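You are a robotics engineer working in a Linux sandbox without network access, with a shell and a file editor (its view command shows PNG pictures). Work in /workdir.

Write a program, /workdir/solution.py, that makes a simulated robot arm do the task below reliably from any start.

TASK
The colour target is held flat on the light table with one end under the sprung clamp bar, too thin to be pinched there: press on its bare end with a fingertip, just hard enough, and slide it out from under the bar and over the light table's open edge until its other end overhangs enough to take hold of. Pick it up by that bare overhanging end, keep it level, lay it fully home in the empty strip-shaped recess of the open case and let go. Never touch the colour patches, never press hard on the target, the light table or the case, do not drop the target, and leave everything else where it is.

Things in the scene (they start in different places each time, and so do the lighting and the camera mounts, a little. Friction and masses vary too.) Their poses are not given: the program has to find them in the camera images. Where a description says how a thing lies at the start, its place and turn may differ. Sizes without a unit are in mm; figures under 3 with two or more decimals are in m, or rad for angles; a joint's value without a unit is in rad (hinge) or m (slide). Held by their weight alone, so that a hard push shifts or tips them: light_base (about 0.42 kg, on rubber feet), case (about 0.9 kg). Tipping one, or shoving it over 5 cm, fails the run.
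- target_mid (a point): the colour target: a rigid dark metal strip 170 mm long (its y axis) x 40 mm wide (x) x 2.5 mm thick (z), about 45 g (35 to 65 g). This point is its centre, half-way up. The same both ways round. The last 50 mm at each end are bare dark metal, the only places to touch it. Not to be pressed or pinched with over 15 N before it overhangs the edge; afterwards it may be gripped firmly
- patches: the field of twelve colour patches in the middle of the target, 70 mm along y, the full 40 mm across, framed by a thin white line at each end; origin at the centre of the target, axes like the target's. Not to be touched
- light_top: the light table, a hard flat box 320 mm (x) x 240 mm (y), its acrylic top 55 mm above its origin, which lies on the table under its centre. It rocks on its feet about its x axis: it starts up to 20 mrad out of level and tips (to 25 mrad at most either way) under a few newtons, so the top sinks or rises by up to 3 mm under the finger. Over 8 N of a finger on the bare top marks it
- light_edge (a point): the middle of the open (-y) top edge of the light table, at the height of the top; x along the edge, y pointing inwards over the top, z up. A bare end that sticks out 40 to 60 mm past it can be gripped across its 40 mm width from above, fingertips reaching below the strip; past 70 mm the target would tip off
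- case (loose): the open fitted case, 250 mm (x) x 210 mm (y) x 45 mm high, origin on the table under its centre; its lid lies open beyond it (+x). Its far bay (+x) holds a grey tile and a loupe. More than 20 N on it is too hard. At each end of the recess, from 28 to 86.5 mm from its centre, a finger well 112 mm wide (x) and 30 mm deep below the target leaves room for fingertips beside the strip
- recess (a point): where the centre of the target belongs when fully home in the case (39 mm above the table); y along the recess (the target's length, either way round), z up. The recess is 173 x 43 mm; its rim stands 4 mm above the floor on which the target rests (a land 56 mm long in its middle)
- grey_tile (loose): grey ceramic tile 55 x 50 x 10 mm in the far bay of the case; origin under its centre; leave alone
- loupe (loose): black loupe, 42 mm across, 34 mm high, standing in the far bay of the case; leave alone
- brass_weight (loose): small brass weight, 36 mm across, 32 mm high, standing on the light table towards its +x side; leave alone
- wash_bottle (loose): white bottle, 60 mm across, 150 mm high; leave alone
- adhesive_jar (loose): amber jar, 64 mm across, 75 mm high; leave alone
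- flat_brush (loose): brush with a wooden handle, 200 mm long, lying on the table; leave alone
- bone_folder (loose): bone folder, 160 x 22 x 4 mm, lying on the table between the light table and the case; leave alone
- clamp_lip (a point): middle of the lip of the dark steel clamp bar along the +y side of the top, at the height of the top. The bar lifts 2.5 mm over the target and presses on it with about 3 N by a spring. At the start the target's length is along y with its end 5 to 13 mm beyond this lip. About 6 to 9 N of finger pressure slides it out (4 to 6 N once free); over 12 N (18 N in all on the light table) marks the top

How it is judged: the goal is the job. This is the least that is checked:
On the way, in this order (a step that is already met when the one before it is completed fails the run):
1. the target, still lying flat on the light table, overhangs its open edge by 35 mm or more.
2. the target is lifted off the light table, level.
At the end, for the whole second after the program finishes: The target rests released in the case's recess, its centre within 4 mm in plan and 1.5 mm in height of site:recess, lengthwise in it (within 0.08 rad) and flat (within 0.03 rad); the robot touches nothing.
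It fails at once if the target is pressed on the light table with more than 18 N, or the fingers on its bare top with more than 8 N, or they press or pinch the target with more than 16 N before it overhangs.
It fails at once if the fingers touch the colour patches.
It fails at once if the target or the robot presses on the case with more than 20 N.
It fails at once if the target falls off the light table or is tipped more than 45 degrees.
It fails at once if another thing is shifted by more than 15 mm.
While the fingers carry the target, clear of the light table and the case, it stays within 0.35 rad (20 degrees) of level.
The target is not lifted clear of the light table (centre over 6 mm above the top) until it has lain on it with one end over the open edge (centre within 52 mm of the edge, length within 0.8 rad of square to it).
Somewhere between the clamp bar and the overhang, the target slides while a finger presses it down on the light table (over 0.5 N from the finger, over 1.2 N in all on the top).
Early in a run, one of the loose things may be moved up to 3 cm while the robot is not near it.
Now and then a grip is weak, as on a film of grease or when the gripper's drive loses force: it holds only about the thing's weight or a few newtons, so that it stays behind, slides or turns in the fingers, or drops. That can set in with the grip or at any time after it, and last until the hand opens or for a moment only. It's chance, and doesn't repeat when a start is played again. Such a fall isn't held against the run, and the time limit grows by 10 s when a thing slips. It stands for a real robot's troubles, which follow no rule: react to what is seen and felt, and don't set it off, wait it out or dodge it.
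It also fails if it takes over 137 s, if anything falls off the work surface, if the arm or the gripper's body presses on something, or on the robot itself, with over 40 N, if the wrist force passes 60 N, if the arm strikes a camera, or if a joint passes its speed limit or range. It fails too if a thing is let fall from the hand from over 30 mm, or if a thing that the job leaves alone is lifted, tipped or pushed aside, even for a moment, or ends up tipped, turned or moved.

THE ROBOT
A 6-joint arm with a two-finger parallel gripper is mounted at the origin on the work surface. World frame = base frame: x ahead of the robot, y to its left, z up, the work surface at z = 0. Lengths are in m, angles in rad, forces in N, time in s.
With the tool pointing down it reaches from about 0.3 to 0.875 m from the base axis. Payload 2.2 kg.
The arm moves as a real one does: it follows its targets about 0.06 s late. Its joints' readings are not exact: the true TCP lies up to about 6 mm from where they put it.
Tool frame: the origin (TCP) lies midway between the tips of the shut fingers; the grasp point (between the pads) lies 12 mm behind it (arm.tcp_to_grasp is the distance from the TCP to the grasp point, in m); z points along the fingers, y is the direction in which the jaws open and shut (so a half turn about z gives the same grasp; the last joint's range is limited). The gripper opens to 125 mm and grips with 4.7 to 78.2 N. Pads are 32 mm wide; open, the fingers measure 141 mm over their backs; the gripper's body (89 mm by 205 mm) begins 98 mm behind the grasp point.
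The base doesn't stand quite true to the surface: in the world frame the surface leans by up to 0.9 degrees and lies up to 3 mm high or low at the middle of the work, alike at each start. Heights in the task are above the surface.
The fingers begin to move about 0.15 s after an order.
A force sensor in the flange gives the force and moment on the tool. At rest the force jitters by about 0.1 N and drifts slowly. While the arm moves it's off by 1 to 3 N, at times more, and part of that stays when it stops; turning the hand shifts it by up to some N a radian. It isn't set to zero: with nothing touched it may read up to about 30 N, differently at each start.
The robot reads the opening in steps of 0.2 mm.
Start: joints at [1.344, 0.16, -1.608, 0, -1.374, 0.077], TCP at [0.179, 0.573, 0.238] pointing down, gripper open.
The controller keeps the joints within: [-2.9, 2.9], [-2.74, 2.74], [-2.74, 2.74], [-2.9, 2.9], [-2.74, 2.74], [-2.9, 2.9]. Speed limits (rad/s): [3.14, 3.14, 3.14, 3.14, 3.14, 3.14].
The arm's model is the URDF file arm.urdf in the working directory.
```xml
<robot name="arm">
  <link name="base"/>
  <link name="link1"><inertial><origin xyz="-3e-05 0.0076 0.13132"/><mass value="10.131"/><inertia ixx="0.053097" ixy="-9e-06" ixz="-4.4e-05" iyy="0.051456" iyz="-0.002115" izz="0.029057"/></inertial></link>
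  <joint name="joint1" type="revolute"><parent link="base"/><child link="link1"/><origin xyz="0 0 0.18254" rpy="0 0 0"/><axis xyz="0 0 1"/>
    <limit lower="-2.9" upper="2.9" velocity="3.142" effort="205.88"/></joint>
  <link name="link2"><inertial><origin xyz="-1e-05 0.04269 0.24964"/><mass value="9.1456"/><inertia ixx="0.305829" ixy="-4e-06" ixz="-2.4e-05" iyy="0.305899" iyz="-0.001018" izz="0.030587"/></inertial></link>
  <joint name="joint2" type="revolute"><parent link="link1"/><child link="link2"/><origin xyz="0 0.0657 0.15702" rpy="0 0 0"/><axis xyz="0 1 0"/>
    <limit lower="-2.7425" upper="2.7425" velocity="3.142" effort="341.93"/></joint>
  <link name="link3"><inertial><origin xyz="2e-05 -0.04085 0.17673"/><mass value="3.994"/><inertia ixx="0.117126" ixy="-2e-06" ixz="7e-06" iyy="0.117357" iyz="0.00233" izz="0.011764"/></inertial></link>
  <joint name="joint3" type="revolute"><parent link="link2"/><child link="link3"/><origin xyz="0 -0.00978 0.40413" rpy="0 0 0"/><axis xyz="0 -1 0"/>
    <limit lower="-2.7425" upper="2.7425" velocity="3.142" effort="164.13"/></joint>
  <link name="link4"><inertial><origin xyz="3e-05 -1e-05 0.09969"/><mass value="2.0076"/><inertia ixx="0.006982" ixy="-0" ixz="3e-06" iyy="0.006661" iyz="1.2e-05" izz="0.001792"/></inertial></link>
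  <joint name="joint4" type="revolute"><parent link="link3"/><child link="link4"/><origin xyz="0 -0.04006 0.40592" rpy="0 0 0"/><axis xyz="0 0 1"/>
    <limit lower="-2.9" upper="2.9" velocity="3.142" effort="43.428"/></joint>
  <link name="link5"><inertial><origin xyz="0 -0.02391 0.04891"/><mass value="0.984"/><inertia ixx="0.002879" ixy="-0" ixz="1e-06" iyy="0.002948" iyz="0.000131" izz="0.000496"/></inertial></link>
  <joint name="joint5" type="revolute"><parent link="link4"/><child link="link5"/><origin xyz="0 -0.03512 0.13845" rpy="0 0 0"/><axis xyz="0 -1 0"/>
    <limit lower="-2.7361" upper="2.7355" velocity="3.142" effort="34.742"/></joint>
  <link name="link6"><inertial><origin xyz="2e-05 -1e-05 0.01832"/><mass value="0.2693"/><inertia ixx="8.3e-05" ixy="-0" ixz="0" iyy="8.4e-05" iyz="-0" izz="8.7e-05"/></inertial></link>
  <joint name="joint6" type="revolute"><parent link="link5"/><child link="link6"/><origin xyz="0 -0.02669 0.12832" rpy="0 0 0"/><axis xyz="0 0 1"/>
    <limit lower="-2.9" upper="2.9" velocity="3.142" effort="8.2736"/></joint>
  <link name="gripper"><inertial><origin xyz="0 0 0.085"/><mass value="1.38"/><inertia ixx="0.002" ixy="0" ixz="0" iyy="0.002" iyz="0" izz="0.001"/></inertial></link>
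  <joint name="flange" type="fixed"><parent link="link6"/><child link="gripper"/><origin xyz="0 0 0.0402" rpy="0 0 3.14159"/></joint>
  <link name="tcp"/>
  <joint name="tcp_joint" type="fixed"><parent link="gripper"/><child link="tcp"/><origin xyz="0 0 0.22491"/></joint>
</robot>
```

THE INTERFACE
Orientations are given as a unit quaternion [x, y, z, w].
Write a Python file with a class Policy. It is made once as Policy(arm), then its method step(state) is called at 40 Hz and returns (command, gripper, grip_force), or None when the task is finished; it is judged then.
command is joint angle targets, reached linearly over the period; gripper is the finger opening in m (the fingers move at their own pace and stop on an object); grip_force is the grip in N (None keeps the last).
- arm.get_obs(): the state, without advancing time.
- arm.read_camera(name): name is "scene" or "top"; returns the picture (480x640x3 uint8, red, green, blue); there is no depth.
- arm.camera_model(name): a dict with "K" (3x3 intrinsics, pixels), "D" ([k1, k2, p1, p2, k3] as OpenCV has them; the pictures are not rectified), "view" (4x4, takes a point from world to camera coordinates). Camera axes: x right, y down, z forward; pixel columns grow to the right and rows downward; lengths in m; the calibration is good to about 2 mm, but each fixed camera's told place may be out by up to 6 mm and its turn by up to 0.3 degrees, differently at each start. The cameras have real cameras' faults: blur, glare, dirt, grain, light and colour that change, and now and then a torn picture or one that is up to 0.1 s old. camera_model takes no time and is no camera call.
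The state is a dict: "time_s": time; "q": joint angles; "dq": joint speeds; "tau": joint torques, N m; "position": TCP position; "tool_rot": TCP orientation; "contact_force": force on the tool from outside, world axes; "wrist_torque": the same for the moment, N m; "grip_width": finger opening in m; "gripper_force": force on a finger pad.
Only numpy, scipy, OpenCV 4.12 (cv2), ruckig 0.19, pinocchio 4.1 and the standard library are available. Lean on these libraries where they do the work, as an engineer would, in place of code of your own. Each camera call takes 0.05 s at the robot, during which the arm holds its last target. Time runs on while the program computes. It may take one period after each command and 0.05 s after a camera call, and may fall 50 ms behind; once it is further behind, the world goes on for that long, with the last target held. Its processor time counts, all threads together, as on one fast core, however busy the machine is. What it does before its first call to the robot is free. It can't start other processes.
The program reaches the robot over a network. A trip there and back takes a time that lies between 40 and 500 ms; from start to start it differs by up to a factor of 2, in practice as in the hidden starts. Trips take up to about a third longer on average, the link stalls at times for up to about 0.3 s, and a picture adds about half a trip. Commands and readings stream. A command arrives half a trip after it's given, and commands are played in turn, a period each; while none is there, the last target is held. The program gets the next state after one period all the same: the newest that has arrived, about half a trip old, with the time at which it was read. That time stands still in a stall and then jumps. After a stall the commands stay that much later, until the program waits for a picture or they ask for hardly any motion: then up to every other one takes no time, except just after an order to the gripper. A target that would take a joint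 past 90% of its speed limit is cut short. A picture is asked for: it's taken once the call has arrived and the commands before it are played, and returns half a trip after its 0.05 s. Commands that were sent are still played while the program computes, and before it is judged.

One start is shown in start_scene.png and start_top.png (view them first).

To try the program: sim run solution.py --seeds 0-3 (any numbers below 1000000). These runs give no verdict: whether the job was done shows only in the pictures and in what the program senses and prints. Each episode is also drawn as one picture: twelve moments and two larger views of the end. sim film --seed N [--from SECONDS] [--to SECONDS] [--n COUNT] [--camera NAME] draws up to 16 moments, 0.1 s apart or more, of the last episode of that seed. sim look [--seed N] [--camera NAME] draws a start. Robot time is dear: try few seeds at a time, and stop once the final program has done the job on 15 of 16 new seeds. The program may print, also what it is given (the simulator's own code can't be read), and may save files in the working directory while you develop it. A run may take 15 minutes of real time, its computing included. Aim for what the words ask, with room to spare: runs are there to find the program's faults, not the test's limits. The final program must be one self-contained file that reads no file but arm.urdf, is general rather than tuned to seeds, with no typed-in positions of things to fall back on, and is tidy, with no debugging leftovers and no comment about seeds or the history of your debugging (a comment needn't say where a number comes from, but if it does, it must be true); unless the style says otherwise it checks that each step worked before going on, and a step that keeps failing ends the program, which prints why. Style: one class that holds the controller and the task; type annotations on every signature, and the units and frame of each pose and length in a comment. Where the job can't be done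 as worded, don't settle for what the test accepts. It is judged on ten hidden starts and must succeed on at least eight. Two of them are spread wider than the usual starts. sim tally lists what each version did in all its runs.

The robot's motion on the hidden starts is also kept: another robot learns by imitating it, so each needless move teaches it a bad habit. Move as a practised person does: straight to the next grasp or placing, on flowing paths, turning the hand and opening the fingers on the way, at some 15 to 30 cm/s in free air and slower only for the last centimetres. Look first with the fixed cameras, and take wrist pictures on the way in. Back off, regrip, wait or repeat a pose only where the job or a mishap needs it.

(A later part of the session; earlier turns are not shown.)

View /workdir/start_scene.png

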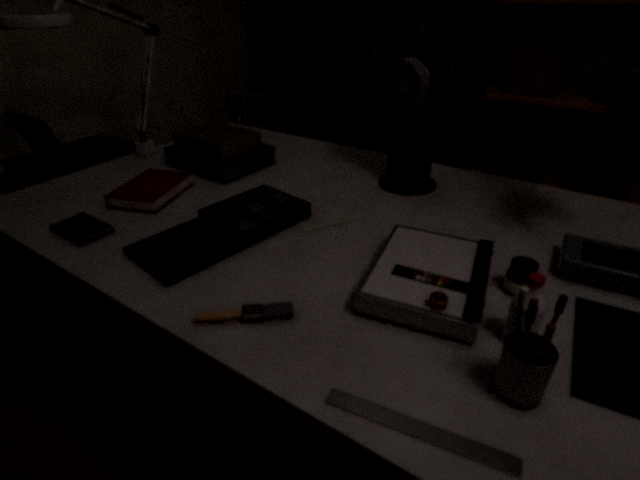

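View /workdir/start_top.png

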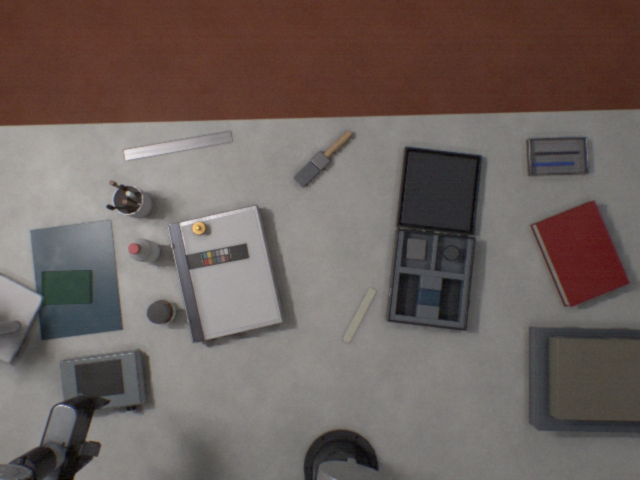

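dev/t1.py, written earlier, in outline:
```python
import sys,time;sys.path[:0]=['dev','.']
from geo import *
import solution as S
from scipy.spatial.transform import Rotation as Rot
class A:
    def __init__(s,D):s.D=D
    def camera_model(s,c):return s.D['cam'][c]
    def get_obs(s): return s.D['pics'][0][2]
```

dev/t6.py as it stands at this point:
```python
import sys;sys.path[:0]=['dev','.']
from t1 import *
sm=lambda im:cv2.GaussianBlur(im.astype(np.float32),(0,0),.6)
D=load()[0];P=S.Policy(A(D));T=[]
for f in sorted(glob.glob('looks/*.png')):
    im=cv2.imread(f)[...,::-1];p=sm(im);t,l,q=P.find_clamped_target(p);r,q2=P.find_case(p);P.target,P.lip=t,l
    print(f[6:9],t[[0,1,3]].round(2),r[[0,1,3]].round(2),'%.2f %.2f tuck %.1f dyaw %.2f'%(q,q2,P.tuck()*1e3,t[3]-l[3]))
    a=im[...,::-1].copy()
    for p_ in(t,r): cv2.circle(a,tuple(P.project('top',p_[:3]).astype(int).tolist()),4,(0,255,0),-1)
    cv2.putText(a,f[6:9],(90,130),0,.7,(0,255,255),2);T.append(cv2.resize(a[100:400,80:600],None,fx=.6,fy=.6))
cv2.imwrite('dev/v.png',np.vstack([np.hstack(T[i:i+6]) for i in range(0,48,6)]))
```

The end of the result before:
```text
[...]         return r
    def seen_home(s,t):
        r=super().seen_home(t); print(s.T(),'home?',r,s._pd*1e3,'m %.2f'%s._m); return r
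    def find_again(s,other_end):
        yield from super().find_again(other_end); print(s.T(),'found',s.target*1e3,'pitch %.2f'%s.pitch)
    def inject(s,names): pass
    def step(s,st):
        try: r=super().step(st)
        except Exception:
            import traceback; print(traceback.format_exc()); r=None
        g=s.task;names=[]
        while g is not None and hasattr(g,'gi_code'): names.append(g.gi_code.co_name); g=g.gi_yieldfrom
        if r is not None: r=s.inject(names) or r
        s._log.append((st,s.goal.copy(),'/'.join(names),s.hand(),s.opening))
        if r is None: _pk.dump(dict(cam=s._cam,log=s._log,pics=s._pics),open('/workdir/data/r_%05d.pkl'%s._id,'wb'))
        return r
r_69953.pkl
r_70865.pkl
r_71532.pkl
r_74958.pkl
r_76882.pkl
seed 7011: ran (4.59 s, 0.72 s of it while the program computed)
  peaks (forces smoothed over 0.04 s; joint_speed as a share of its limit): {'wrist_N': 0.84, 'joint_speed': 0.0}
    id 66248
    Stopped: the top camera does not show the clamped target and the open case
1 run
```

```bash
cd /workdir && sim look --seed 7011 --camera scene; python -c "
import pickle,cv2,numpy as np
D=pickle.load(open('data/r_66248.pkl','rb'))
a=D['pics'][0][1][150:320,160:330,::-1];b=D['pics'][-1][1][150:320,160:330,::-1]
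cv2.imwrite('dev/v.png',cv2.resize(np.hstack([a,b]),None,fx=4,fy=4,interpolation=cv2.INTER_CUBIC))"; sim --help; sim look --help; ls looks | tr '\n' ' '; sim tally | tail -30
```

View /workdir/dev/v.png

```text
picture: /workdir/pics/look_111.png
usage: sim [-h] {run,look,film,tally} ...

positional arguments:
  {run,look,film,tally}

options:
  -h, --help            show this help message and exit
usage: sim look [-h] [--seed SEED] [--camera CAMERA]

options:
  -h, --help       show this help message and exit
  --seed SEED
  --camera CAMERA
100.png 101.png 102.png 103.png 104.png 105.png 106.png 107.png 108.png 109.png 110.png 111.png 112.png 113.png 114.png 115.png 116.png 117.png 118.png 119.png 120.png 121.png 122.png 123.png 124.png 125.png 126.png 127.png 128.png 129.png 130.png 131.png 132.png 133.png 134.png 135.png 136.png 137.png 138.png 139.png 140.png 141.png 142.png 143.png 144.png 145.png 146.png 147.png versions 1-7: 23 runs
version 8, dev/run.py: 6 runs, on seeds 103,117,119,121,138-139; peak wrist force 9 N, highest fall 0 mm, largest shift of a thing to be left alone 2 mm
version 9, dev/runi.py: 4 runs, on seeds 0-3; peak wrist force 10 N, highest fall 48 mm, largest shift of a thing to be left alone 1 mm
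version 10, dev/runi.py: 4 runs, on seeds 0,2-3,117; peak wrist force 10 N, highest fall 18 mm, largest shift of a thing to be left alone 41 mm
version 11, dev/run.py: 6 runs, on seeds 203,209,212,222,243; peak wrist force 10 N, highest fall 0 mm, largest shift of a thing to be left alone 1 mm
version 12, dev/runi.py: 2 runs, on seeds 3,117; peak wrist force 42 N, highest fall 16 mm, largest shift of a thing to be left alone 2 mm
version 13, dev/runi.py: 4 runs, on seeds 0,2-3,117; peak wrist force 15 N, highest fall 22 mm, largest shift of a thing to be left alone 2 mm
version 14, dev/runi.py: 3 runs, on seeds 1,3,103; peak wrist force 12 N, highest fall 11 mm, largest shift of a thing to be left alone 2 mm
version 15, solution.py: 16 runs, on seeds 5000-5015; peak wrist force 10 N, highest fall 0 mm, largest shift of a thing to be left alone 4 mm
version 16, dev/run.py: 3 runs, on seeds 5005,5009,5014; peak wrist force 10 N, highest fall 0 mm, largest shift of a thing to be left alone 2 mm
version 17, dev/runi.py: 2 runs, on seeds 5009,5014; peak wrist force 9 N, highest fall 0 mm, largest shift of a thing to be left alone 1 mm
version 18, solution.py as it stands: 16 runs, on seeds 7000-7015; peak wrist force 10 N, highest fall 1 mm, largest shift of a thing to be left alone 2 mm
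version 19, dev/run.py: 1 runs, on seeds 7011; peak wrist force 1 N, highest fall 0 mm, largest shift of a thing to be left alone 0 mm
```

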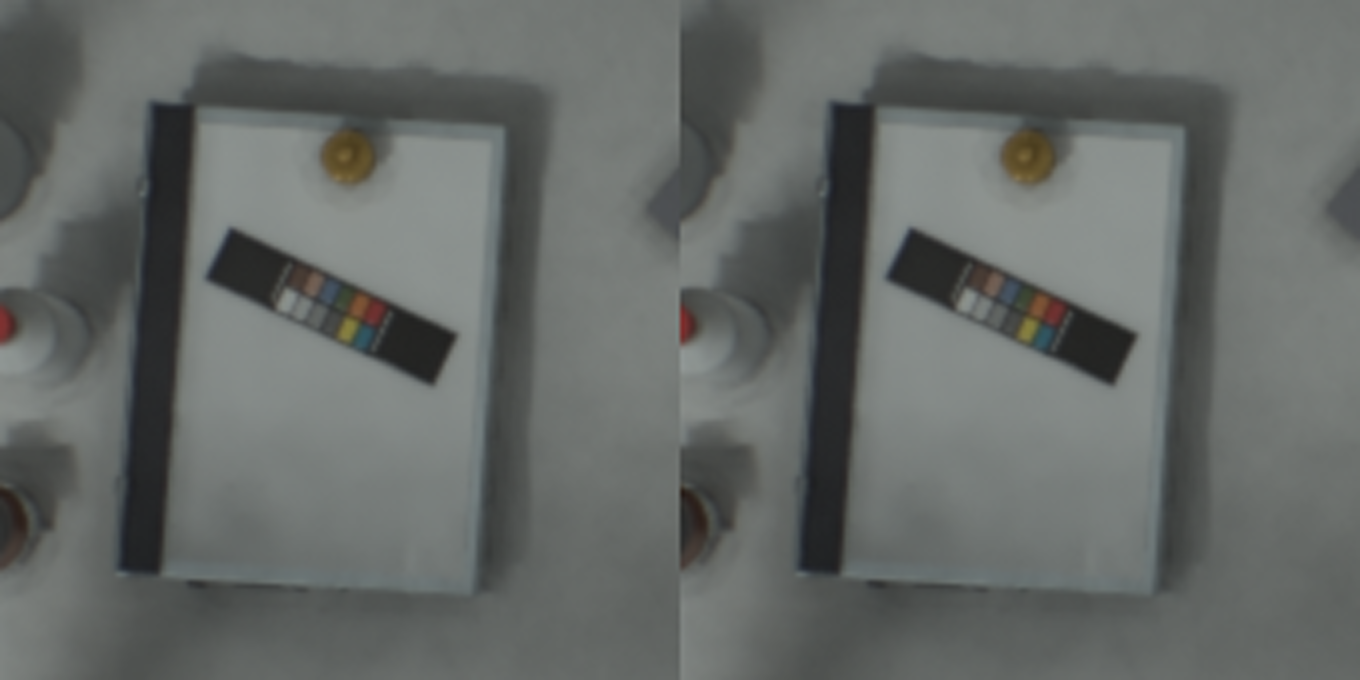

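```bash
cd /workdir && mkdir -p looks3 && time (for s in $(seq 8000 8199); do f=$(sim look --seed $s --camera top | awk '{print $2}'); [ -f "$f" ] && mv $f looks3/$s.png || { echo fail $s $f; break; }; done); ls looks3 | wc -l
```

```text
200

real	5m55.054s
user	0m5.896s
sys	0m1.425s
```

```bash
cd /workdir && cat > dev/t20.py <<'E'
import sys;sys.path[:0]=['dev','.']
from t1 import *
import v18
sm=lambda im:cv2.GaussianBlur(im.astype(np.float32),(0,0),.6)
D=load()[0];P=v18.Policy(A(D));T=[];R=[]
for f in sorted(glob.glob('looks3/*.png')):
    im=cv2.imread(f)[...,::-1];p=sm(im);t,l,q=P.find_clamped_target(p);r,q2=P.find_case(p);P.target,P.lip=t,l
    R.append(np.r_[t,l,r,q,q2,P.tuck(),t[3]-l[3],P.relative(l,t)[0]])
    if min(q,q2)<.75 or not 0.002<P.tuck()<.016 or abs(t[3]-l[3])>.06:
        print(f[7:11],t[[0,1,3]].round(2),r[[0,1,3]].round(2),'%.2f %.2f tuck %.1f dyaw %.2f'%(q,q2,P.tuck()*1e3,t[3]-l[3]))
        a=im[...,::-1].copy();cv2.putText(a,f[7:11],(90,130),0,.7,(0,255,255),2);T.append(a[100:400,80:600])
R=np.array(R);print(np.percentile(R,[0,2,50,98,100],axis=0))
while len(T)%3:T.append(T[0]*0)
cv2.imwrite('dev/v.png',np.vstack([np.hstack(T[i:i+3]) for i in range(0,len(T),3)]))
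E
python dev/t20.py
```

View /workdir/dev/v.png

```text
8000 [0.52 0.23 0.17] [ 0.53 -0.23 -0.09] 0.87 0.76 tuck 17.8 dyaw 0.04
8002 [ 0.52  0.34 -0.05] [ 0.49 -0.19  0.26] 0.70 0.94 tuck 11.1 dyaw 0.04
8007 [ 0.57  0.3  -0.22] [ 0.55 -0.35  0.14] 0.78 0.82 tuck 20.7 dyaw -0.01
8008 [0.58 0.21 0.15] [ 0.49 -0.37  0.24] 0.74 0.78 tuck 11.8 dyaw 0.02
8011 [0.56 0.15 0.01] [ 0.47 -0.29  0.27] 0.70 0.76 tuck 17.8 dyaw -0.03
8013 [0.56 0.2  0.09] [ 0.56 -0.31 -0.23] 0.93 0.86 tuck 18.1 dyaw 0.04
8014 [ 0.69 -0.35  0.25] [ 0.52 -0.36  0.11] 0.04 0.98 tuck -8.7 dyaw 0.13
8028 [ 0.58  0.14 -0.01] [ 0.47 -0.36 -0.1 ] 0.91 0.96 tuck 16.3 dyaw 0.00
8029 [ 0.6   0.18 -0.49] [ 0.42 -0.18 -0.18] 0.25 1.00 tuck 8.7 dyaw -0.32
8039 [ 0.5   0.15 -0.03] [ 0.48 -0.27 -0.23] 0.93 0.76 tuck 18.0 dyaw -0.05
8041 [ 0.58  0.31 -0.18] [ 0.46 -0.22 -0.25] 0.91 0.76 tuck 16.6 dyaw 0.01
8049 [ 0.49  0.16 -0.2 ] [ 0.4  -0.31 -0.01] 0.91 0.74 tuck 9.6 dyaw -0.01
8050 [ 0.55  0.23 -0.15] [ 0.46 -0.31 -0.06] 0.93 0.72 tuck 13.8 dyaw -0.04
8052 [0.51 0.29 0.08] [ 0.51 -0.22 -0.09] 0.89 0.72 tuck 16.3 dyaw 0.01
8064 [0.46 0.29 0.17] [ 0.51 -0.25 -0.03] 0.93 0.88 tuck 16.7 dyaw -0.02
8067 [ 0.51  0.18 -0.07] [ 0.46 -0.25 -0.25] 0.91 0.82 tuck 16.5 dyaw 0.03
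8076 [0.42 0.28 0.  ] [ 0.57 -0.3  -0.09] 0.78 0.76 tuck 16.8 dyaw 0.04
8093 [ 0.55  0.08 -0.23] [ 0.47 -0.27  0.05] 0.93 0.94 tuck 17.5 dyaw -0.02
8096 [ 0.57  0.24 -0.01] [ 0.52 -0.28 -0.25] 0.87 1.00 tuck 12.2 dyaw 0.07
8105 [0.52 0.16 0.07] [ 0.44 -0.28  0.05] 0.89 0.76 tuck 16.8 dyaw -0.03
8110 [0.53 0.13 0.02] [ 0.52 -0.32  0.02] 0.67 0.96 tuck 10.7 dyaw 0.01
8117 [0.65 0.31 0.02] [ 0.48 -0.38  0.14] 0.74 0.88 tuck 10.0 dyaw -0.02
8121 [0.59 0.31 0.07] [ 0.57 -0.32  0.12] 0.89 0.84 tuck 16.6 dyaw -0.04
8127 [ 0.62  0.18 -0.07] [ 0.49 -0.32  0.03] 0.72 0.88 tuck 12.6 dyaw 0.02
8128 [ 0.63  0.16 -0.02] [ 0.44 -0.28 -0.2 ] 0.67 0.74 tuck 12.1 dyaw -0.04
8130 [ 0.53  0.32 -0.11] [ 0.44 -0.26  0.22] 0.85 0.64 tuck 14.6 dyaw -0.03
8131 [ 0.58  0.17 -0.03] [ 0.46 -0.36  0.04] 0.74 0.80 tuck 12.0 dyaw -0.00
8135 [ 0.6   0.33 -0.2 ] [ 0.46 -0.37  0.2 ] 0.85 0.86 tuck 16.0 dyaw -0.05
8137 [0.47 0.16 0.05] [ 0.48 -0.27 -0.23] 0.91 0.80 tuck 17.9 dyaw -0.01
8138 [0.44 0.18 0.02] [ 0.46 -0.25  0.05] 0.74 1.00 tuck 11.3 dyaw 0.00
8140 [0.54 0.21 0.09] [ 0.49 -0.18 -0.13] 0.70 0.84 tuck 11.1 dyaw 0.05
8146 [ 0.5   0.2  -0.19] [ 0.49 -0.3  -0.2 ] 0.81 1.00 tuck 12.9 dyaw -0.06
8152 [0.5  0.15 0.11] [ 0.53 -0.27  0.05] 0.85 0.98 tuck 17.5 dyaw 0.02
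8153 [ 0.67  0.22 -0.  ] [ 0.43 -0.25  0.03] 0.93 1.00 tuck 9.7 dyaw -0.06
8158 [0.45 0.14 0.12] [ 0.49 -0.27  0.04] 0.89 0.84 tuck 16.0 dyaw 0.03
8166 [0.52 0.2  0.07] [ 0.54 -0.31 -0.12] 0.91 0.78 tuck 16.7 dyaw 0.01
8168 [ 0.55  0.17 -0.22] [ 0.47 -0.39  0.04] 0.91 0.66 tuck 12.3 dyaw -0.04
8174 [0.48 0.28 0.09] [ 0.44 -0.31  0.13] 0.74 0.76 tuck 13.0 dyaw 0.03
8176 [0.64 0.24 0.05] [ 0.49 -0.35  0.21] 0.76 0.82 tuck 16.0 dyaw -0.01
8181 [ 0.51  0.3  -0.16] [ 0.54 -0.3   0.21] 0.93 0.72 tuck 16.7 dyaw 0.00
8182 [0.47 0.12 0.12] [ 0.42 -0.23 -0.23] 0.93 1.00 tuck 10.3 dyaw -0.06
8186 [ 0.5   0.27 -0.12] [ 0.5  -0.31 -0.22] 0.91 1.00 tuck 17.6 dyaw -0.02
8188 [ 0.53  0.16 -0.08] [ 0.5  -0.41  0.15] 0.85 0.78 tuck 16.5 dyaw 0.06
8193 [0.6  0.24 0.21] [ 0.48 -0.23  0.18] 0.91 0.78 tuck 16.3 dyaw 0.03
8195 [ 0.6   0.2  -0.21] [ 0.52 -0.42  0.1 ] 0.91 0.84 tuck 16.4 dyaw -0.04
[[ 0.3961 -0.3481  0.0575 -0.4885  0.4139 -0.2491  0.0595 -0.218   0.3749 -0.4635  0.0418 -0.3182  0.037   0.64   -0.0087 -0.3213 -0.0554]
 [ 0.4186  0.0953  0.0575 -0.2072  0.4439  0.1657  0.0595 -0.1985  0.4149 -0.418   0.0418 -0.2895  0.703   0.72    0.0083 -0.0597 -0.0486]
 [ 0.5413  0.2157  0.0575  0.0019  0.5442  0.2859  0.0595  0.0064  0.4836 -0.2964  0.0418  0.014   0.9074  0.9     0.0127  0.0055  0.0009]
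 [ 0.6837  0.3396  0.0575  0.2198  0.664   0.4175  0.0595  0.1891  0.5605 -0.1734  0.0418  0.2777  0.963   1.      0.0178  0.058   0.0454]
 [ 0.7086  0.3687  0.0575  0.2509  0.7359  0.4423  0.0595  0.2146  0.5715 -0.1404  0.0418  0.3165  1.      1.      0.0207  0.1299  0.0488]]
```

```text
read_image /workdir/dev/v.png failed: ret.returncode=1, ret.stderr=b'convert: the picture is 1560x4500 pixels; each side may be at most 4096\n'
```

```bash
cd /workdir && python -c "
import cv2,numpy as np
T=[cv2.resize(cv2.imread('looks3/%d.png'%s)[100:400,80:600],None,fx=1.5,fy=1.5,interpolation=cv2.INTER_CUBIC) for s in (8014,8029,8007,8130)]
cv2.imwrite('dev/v.png',np.vstack([np.hstack(T[:2]),np.hstack(T[2:])]))"
```

View /workdir/dev/v.png

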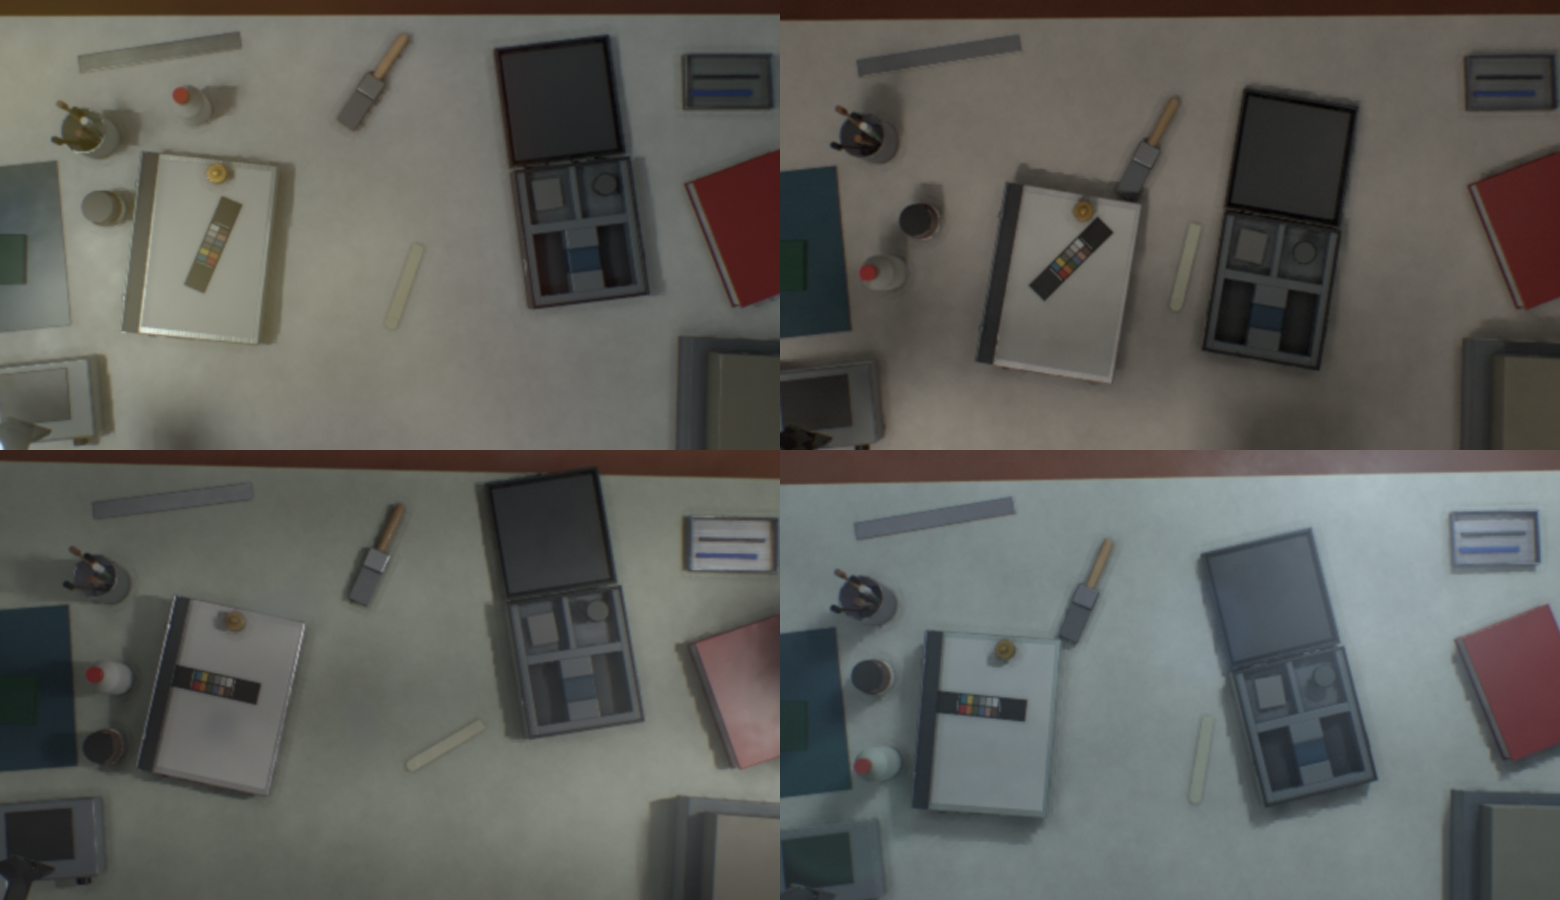

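```bash
cd /workdir && for s in 7011 8014 8029; do f=$(sim look --seed $s --camera scene | awk '{print $2}'); mv $f dev/sc_$s.png; done; cp pics/look_110.png looks3/7011.png; python -c "
import cv2,numpy as np,pickle
T=[cv2.imread('dev/sc_%d.png'%s) for s in (7011,8014,8029)]
cv2.imwrite('dev/v.png',np.hstack(T))
D=pickle.load(open('data/r_66248.pkl','rb'))
for c in D['cam']: print(c,np.linalg.inv(D['cam'][c]['view'])[:3,3])"
(for s in $(seq 8200 8599); do f=$(sim look --seed $s --camera top | awk '{print $2}'); [ -f "$f" ] && mv $f looks3/$s.png; done) > /dev/null 2>&1 &
```

View /workdir/dev/v.png

```text
top [0.50651684 0.06461521 1.68333445]
scene [1.29994376 0.574176   0.55192108]
```

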